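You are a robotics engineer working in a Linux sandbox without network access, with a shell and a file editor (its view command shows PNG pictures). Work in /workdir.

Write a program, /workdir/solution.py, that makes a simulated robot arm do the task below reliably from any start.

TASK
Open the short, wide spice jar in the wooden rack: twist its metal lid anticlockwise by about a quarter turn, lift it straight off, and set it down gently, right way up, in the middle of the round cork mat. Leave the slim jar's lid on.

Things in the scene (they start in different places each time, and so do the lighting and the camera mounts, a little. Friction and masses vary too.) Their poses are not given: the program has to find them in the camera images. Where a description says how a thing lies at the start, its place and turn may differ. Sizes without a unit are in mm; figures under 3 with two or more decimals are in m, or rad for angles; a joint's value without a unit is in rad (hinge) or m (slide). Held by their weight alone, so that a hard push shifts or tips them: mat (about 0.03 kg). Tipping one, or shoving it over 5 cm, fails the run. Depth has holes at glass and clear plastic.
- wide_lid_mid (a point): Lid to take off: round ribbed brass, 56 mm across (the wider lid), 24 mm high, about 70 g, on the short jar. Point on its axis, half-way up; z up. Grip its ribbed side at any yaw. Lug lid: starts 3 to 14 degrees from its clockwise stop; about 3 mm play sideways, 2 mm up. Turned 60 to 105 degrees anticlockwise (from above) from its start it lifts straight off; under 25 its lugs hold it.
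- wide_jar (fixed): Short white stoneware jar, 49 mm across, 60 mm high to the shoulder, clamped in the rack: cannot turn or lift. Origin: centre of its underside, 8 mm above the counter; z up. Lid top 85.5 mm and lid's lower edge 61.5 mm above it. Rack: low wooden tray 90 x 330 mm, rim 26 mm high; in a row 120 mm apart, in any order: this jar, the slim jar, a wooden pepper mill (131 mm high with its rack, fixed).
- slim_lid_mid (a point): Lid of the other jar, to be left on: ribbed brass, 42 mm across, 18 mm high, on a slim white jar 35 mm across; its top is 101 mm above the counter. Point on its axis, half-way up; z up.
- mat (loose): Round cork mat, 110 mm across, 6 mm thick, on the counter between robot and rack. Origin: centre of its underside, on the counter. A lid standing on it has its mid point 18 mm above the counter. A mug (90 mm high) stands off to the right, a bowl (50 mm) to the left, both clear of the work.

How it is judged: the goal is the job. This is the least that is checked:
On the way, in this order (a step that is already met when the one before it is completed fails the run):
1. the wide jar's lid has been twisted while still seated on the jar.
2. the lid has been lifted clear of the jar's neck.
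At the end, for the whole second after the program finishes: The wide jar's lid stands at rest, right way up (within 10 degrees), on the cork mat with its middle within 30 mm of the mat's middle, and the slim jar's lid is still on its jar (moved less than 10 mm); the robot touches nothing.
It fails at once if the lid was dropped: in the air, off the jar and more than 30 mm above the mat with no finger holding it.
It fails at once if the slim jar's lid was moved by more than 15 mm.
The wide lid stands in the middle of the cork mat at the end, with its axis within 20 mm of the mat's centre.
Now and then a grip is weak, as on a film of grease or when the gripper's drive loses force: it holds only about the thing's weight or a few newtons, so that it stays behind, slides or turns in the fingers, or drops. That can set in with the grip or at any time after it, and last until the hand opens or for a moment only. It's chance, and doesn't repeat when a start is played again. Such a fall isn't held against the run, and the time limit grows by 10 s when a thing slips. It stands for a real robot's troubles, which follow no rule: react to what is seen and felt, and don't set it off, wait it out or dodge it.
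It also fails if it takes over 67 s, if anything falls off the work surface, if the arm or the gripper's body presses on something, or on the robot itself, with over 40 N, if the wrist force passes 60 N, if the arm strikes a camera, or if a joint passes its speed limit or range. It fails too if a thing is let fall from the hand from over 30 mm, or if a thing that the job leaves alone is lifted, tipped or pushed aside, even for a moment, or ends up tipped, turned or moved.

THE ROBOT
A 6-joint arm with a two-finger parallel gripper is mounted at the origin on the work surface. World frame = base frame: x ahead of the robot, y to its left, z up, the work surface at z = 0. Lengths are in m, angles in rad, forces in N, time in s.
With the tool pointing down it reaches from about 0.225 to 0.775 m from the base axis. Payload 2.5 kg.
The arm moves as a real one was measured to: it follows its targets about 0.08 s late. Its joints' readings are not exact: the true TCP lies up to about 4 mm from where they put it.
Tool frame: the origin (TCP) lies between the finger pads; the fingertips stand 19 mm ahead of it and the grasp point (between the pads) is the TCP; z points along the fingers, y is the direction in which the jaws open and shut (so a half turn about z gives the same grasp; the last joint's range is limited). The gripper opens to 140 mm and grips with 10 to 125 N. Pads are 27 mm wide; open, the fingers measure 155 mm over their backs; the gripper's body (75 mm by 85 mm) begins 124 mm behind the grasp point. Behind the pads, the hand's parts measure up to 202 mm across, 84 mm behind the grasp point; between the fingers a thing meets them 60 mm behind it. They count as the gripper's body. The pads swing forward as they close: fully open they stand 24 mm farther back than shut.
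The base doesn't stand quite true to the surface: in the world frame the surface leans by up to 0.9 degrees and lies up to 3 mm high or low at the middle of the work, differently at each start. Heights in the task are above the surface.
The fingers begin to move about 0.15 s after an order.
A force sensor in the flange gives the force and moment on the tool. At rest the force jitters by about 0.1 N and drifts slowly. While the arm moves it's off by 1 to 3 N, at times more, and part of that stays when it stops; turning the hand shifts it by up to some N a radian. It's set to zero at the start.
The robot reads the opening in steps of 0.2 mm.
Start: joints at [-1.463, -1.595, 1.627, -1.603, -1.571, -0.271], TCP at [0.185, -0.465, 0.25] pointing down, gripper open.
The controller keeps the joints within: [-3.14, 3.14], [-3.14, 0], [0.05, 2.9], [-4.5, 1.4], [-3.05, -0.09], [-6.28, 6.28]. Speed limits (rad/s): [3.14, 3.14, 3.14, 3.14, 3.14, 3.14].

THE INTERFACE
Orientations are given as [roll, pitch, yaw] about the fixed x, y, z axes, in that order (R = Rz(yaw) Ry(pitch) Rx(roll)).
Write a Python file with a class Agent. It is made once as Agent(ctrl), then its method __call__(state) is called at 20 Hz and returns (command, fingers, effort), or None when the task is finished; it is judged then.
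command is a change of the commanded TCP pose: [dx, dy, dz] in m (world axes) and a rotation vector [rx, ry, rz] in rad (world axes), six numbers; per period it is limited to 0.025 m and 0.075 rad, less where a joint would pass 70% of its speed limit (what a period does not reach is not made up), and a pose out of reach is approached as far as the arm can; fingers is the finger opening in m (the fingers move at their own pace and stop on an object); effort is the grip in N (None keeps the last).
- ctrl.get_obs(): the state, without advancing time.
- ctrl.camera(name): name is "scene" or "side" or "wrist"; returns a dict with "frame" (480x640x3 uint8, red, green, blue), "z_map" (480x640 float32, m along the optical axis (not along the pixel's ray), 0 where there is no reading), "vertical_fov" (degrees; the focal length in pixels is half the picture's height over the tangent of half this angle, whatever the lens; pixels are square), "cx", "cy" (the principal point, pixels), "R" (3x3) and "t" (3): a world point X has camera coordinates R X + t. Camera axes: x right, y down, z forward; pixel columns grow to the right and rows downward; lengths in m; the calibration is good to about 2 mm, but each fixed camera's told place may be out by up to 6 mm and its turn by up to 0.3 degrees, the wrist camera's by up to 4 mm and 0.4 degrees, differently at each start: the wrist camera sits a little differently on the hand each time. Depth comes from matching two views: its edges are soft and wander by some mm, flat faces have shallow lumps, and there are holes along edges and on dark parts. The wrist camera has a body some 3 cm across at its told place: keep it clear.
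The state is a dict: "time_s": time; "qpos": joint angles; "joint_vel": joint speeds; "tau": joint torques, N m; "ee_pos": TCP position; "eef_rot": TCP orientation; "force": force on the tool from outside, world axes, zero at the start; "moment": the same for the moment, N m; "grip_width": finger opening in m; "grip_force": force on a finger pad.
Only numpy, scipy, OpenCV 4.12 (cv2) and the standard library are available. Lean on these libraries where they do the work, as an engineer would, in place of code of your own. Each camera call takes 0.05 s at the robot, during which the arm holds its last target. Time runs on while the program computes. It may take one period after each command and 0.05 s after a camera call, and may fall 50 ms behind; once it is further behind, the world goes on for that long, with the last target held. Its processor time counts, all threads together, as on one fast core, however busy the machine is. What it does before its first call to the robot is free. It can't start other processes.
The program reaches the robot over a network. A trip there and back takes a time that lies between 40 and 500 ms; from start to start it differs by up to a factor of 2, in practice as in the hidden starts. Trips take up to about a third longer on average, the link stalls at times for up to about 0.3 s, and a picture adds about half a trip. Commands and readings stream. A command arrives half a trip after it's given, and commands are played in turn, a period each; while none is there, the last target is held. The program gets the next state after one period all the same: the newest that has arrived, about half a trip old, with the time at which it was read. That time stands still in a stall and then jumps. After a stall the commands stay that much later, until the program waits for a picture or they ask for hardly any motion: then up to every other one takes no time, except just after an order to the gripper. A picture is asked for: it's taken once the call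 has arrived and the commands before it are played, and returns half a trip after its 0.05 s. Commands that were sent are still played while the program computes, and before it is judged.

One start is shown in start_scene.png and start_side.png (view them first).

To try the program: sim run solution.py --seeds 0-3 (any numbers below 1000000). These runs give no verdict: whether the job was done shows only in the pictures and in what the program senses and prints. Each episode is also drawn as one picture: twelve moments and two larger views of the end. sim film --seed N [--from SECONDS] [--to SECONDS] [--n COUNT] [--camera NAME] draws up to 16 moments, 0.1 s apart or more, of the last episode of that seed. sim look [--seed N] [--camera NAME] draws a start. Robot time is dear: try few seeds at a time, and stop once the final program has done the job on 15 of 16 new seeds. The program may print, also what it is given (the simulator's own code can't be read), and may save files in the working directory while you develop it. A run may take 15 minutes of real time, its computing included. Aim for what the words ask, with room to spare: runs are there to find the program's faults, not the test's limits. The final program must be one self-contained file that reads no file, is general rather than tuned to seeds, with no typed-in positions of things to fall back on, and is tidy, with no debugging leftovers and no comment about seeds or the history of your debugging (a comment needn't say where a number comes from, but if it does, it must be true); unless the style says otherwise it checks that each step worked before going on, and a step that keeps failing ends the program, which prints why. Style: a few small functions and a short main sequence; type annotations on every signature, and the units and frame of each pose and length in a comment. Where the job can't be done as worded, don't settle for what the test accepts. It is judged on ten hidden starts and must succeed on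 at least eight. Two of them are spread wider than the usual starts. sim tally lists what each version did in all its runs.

View /workdir/start_scene.png

View /workdir/start_side.png

```bash
cd /workdir; ls -la; sim --help; sim run --help; sim look --help; nproc; python3 -V
```

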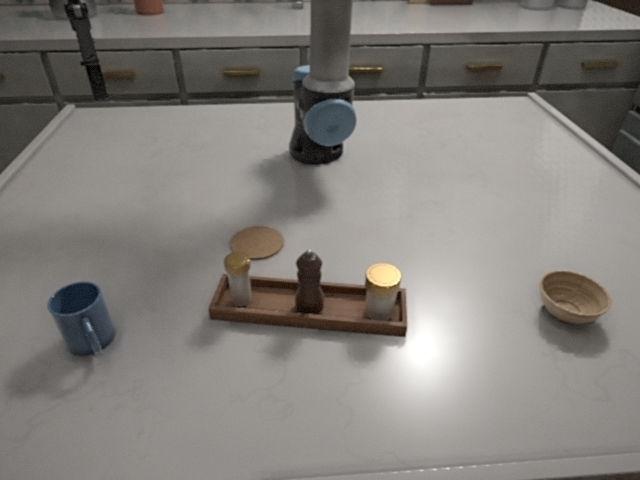

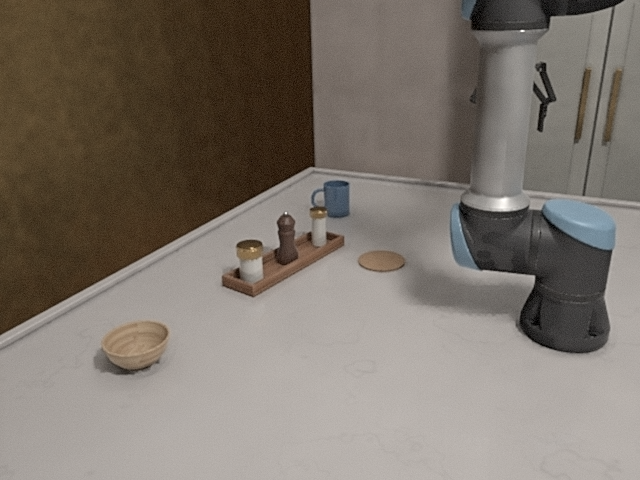

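```text
total 780
drwxr-xr-x  3 agent agent   4096 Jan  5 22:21 .
drwxr-xr-x 23 root  root    4096 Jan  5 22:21 ..
drwxr-xr-x  2 agent agent   4096 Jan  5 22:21 pics
-rw-r--r--  1 agent agent 357632 Jan  1  1970 start_scene.png
-rw-r--r--  1 agent agent 422472 Jan  1  1970 start_side.png
usage: sim [-h] {run,look,film,tally} ...

positional arguments:
  {run,look,film,tally}

options:
  -h, --help            show this help message and exit
usage: sim run [-h] [--seeds SEEDS] [--film] program

positional arguments:
  program

options:
  -h, --help     show this help message and exit
  --seeds SEEDS
  --film
usage: sim look [-h] [--seed SEED] [--camera CAMERA]

options:
  -h, --help       show this help message and exit
  --seed SEED
  --camera CAMERA
4
Python 3.13.15
```

```bash
cd /workdir; mkdir -p data; cat > probe.py <<'E'
import numpy as np, pickle, time
class Agent:
    def __init__(s, ctrl):
        s.c=ctrl; s.g=s.run(); 
    def __call__(s, st):
        s.st=st
        return next(s.g,None)
    def run(s):
        print(s.st)
        d={n:s.c.camera(n) for n in ('scene','side','wrist')}
        d['st']=s.c.get_obs()
        print(d['st'])
        for n in ('scene','side','wrist'): print(n,{k:v for k,v in d[n].items() if k not in('frame','z_map')})
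        pickle.dump(d,open('data/p_%d.pkl'%(time.time()*1000),'wb'))
        yield np.zeros(6),0.14,None
E
sim run probe.py --seeds 0; ls data pics
```

```text
seed 0: ran (2.83 s)
  peaks (forces smoothed over 0.04 s; joint_speed as a share of its limit): {'wrist_N': 0.03, 'joint_speed': 0.0}
  printed:
    {'time_s': 0.0, 'qpos': array([-1.463304, -1.5945  ,  1.6272  , -1.6035  , -1.5708  , -0.271308]), 'joint_vel': array([ 0.00156203, -0.00071373, -0.00199216, -0.00152529, -0.00123387,
           -0.00011803]), 'tau': array([-1.02568161e-01, -2.22223619e+01, -2.37248236e+01, -2.71537571e+00,
            1.77751498e-03,  2.12537172e-02]), 'ee_pos': array([ 0.18490678, -0.46456204,  0.25019886]), 'eef_rot': array([ 3.14158813e+00, -2.55445470e-06, -1.19199600e+00]), 'force': array([0., 0., 0.]), 'moment': array([-4.76335004e-05, -6.70218568e-04,  4.05422182e-04]), 'grip_force': 0.0, 'grip_width': 0.14007}
    {'time_s': 1.1917, 'qpos': array([-1.463304, -1.5945  ,  1.6272  , -1.6035  , -1.5708  , -0.271296]), 'joint_vel': array([-4.92334531e-04,  2.23398600e-04,  1.26558097e-03,  3.14437438e-05,
           -1.15373192e-03, -6.75824711e-04]), 'tau': array([ -0.15085913, -22.30360296, -23.71471447,  -2.66237114,
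             0.02618349,   0.11974432]), 'ee_pos': array([ 0.18490678, -0.46456204,  0.25019886]), 'eef_rot': array([ 3.14158813e+00, -2.55450898e-06, -1.19200800e+00]), 'force': array([-0.16639713, -0.19014746,  0.11777497]), 'moment': array([-0.0018407 ,  0.00500247,  0.00659314]), 'grip_force': 0.0, 'grip_width': 0.14007}
    scene {'vertical_fov': 54.59121309827286, 'cx': 316.9894694770035, 'cy': 235.42727100422798, 'R': array([[ 0.10524064,  0.99434644,  0.0141269 ],
           [ 0.61159184, -0.05351564, -0.78936145],
           [-0.78414274,  0.0917128 , -0.61376619]]), 't': array([-0.02923255, -0.23896735,  1.30322609])}
    side {'vertical_fov': 46.37812119846118, 'cx': 330.0004218068482, 'cy': 235.9968206518553, 'R': array([[-0.89545312, -0.4449407 ,  0.01383765],
           [-0.18342263,  0.34046192, -0.92219403],
           [ 0.40561046, -0.82831966, -0.38647988]]), 't': array([0.43388258, 0.17813387, 0.9908822 ])}
    wrist {'vertical_fov': 58.00115329354573, 'cx': 318.05290527107843, 'cy': 243.98510072032434, 'R': array([[-9.29269625e-01, -3.69401996e-01, -3.59382764e-04],
           [-3.60461683e-01,  9.06565724e-01,  2.19558566e-01],
           [-8.07795684e-02,  2.04158650e-01, -9.75599255e-01]]), 't': array([-0.02169215,  0.45958207,  0.57033207])}
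seed 0 drawn, picture: /workdir/pics/film_1_0.png
1 run
data:
p_1799187841442.pkl

pics:
film_1_0.png
```

```bash
cd /workdir; cat > v.py <<'E'
import pickle,glob,numpy as np,cv2
from scipy.spatial.transform import Rotation as Ro
d=pickle.load(open(sorted(glob.glob('data/p_*'))[-1],'rb'))
st=d['st'];Rt=Ro.from_euler('xyz',st['eef_rot']).as_matrix()
rows=[]
for n in('scene','side','wrist'):
    c=d[n];C=-c['R'].T@c['t'];print(n,C)
    f=240/np.tan(np.radians(c['vertical_fov'])/2);v,u=np.mgrid[:480,:640];z=c['z_map']
    P=(np.dstack([(u-c['cx'])/f*z,(v-c['cy'])/f*z,z])-c['t'])@c['R']
    h=cv2.applyColorMap(np.clip((P[...,2]+.02)/.16*255,0,255).astype('u1'),cv2.COLORMAP_TURBO);h[z==0]=0
    rows.append(np.hstack([c['frame'][...,::-1],h]))
print(Rt.T@(C-st['ee_pos']),Rt.T@c['R'].T)
cv2.imwrite('o.png',np.vstack(rows))
E
python3 v.py; for s in 1 2 3 4 5 6; do sim look --seed $s --camera scene; done
```

View /workdir/o.png

```text
scene [ 1.17114221 -0.10324372  0.61165746]
side [0.01928311 0.95317143 0.54122611]
wrist [ 0.19157505 -0.5410927   0.45550256]
[ 0.07357208  0.02210601 -0.20530341] [[-4.22884533e-04 -9.75598704e-01 -2.19560905e-01]
 [ 9.99999844e-01 -3.32666311e-04 -4.47874110e-04]
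 [ 3.63904884e-04 -2.19561060e-01  9.75598692e-01]]
picture: /workdir/pics/look_1.png
picture: /workdir/pics/look_2.png
picture: /workdir/pics/look_3.png
picture: /workdir/pics/look_4.png
picture: /workdir/pics/look_5.png
picture: /workdir/pics/look_6.png
```

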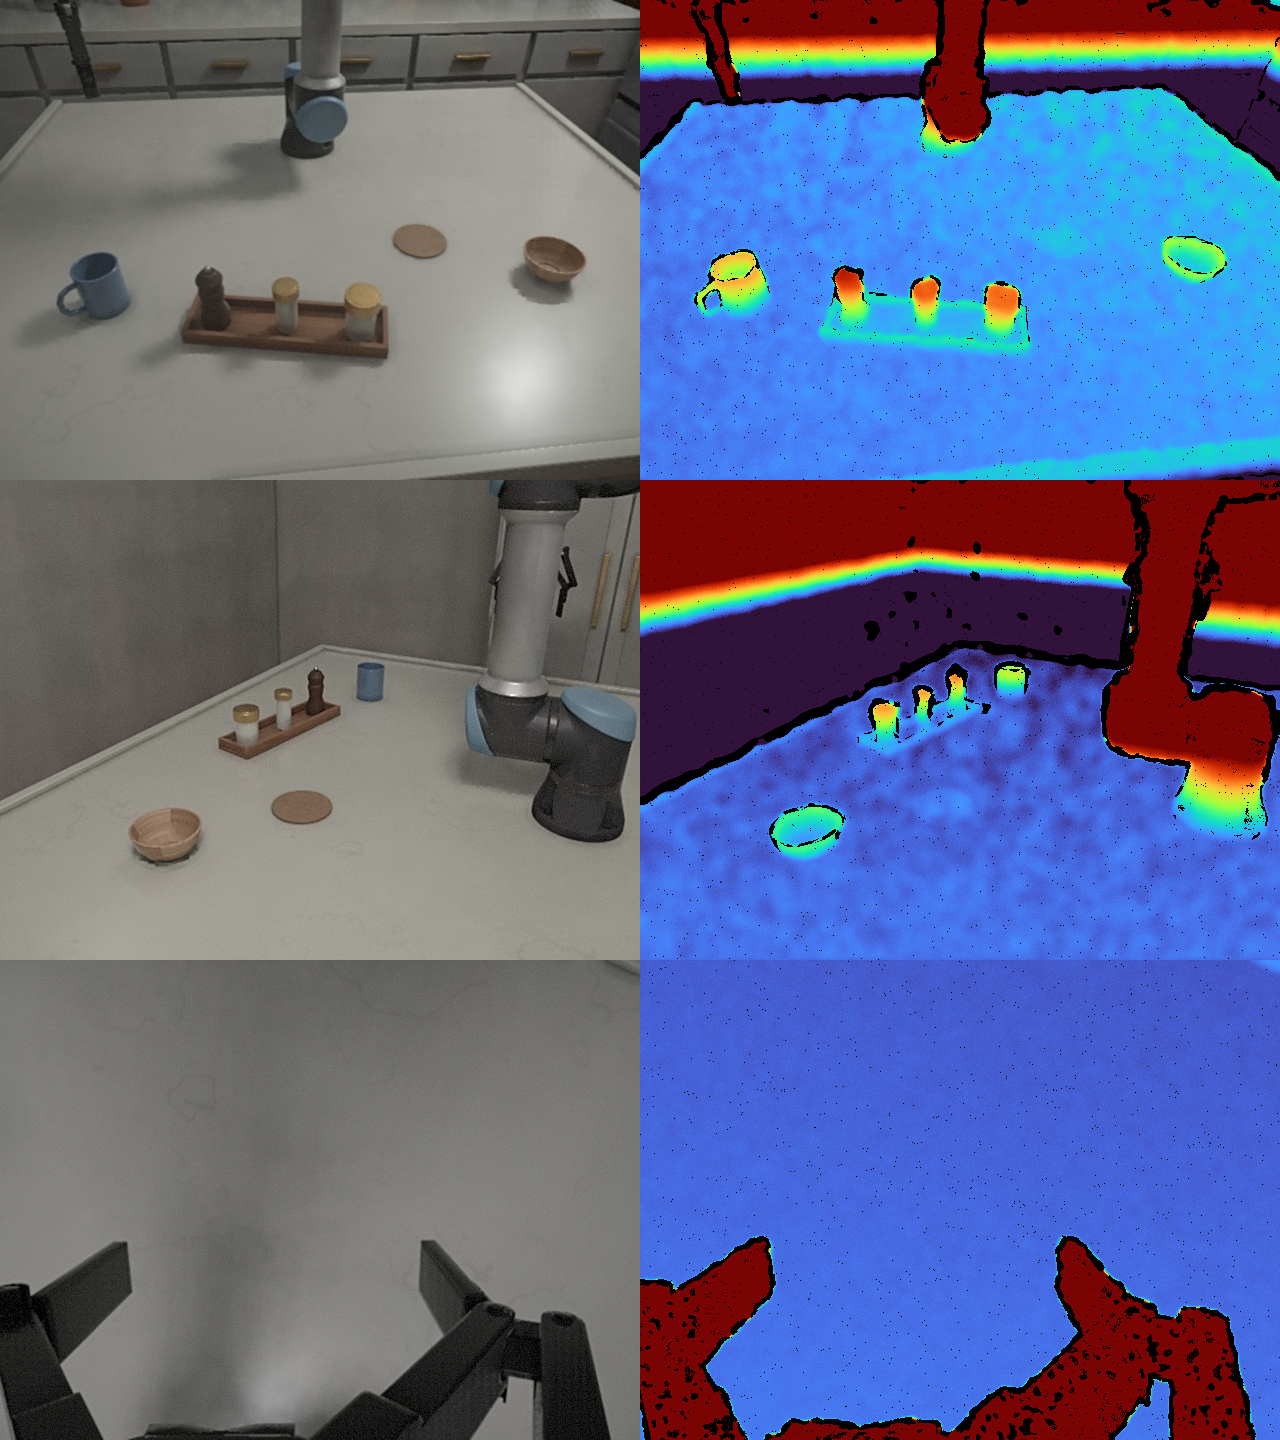

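```bash
cd /workdir; for s in 7 8 9 10 11 12; do sim look --seed $s --camera scene >/dev/null; done; python3 -c "
import cv2,numpy as np
I=[cv2.resize(cv2.imread(f'pics/look_{i}.png'),(560,420)) for i in range(1,13)]
cv2.imwrite('o.png',np.vstack([np.hstack(I[i:i+3]) for i in range(0,12,3)]))"
```

View /workdir/o.png

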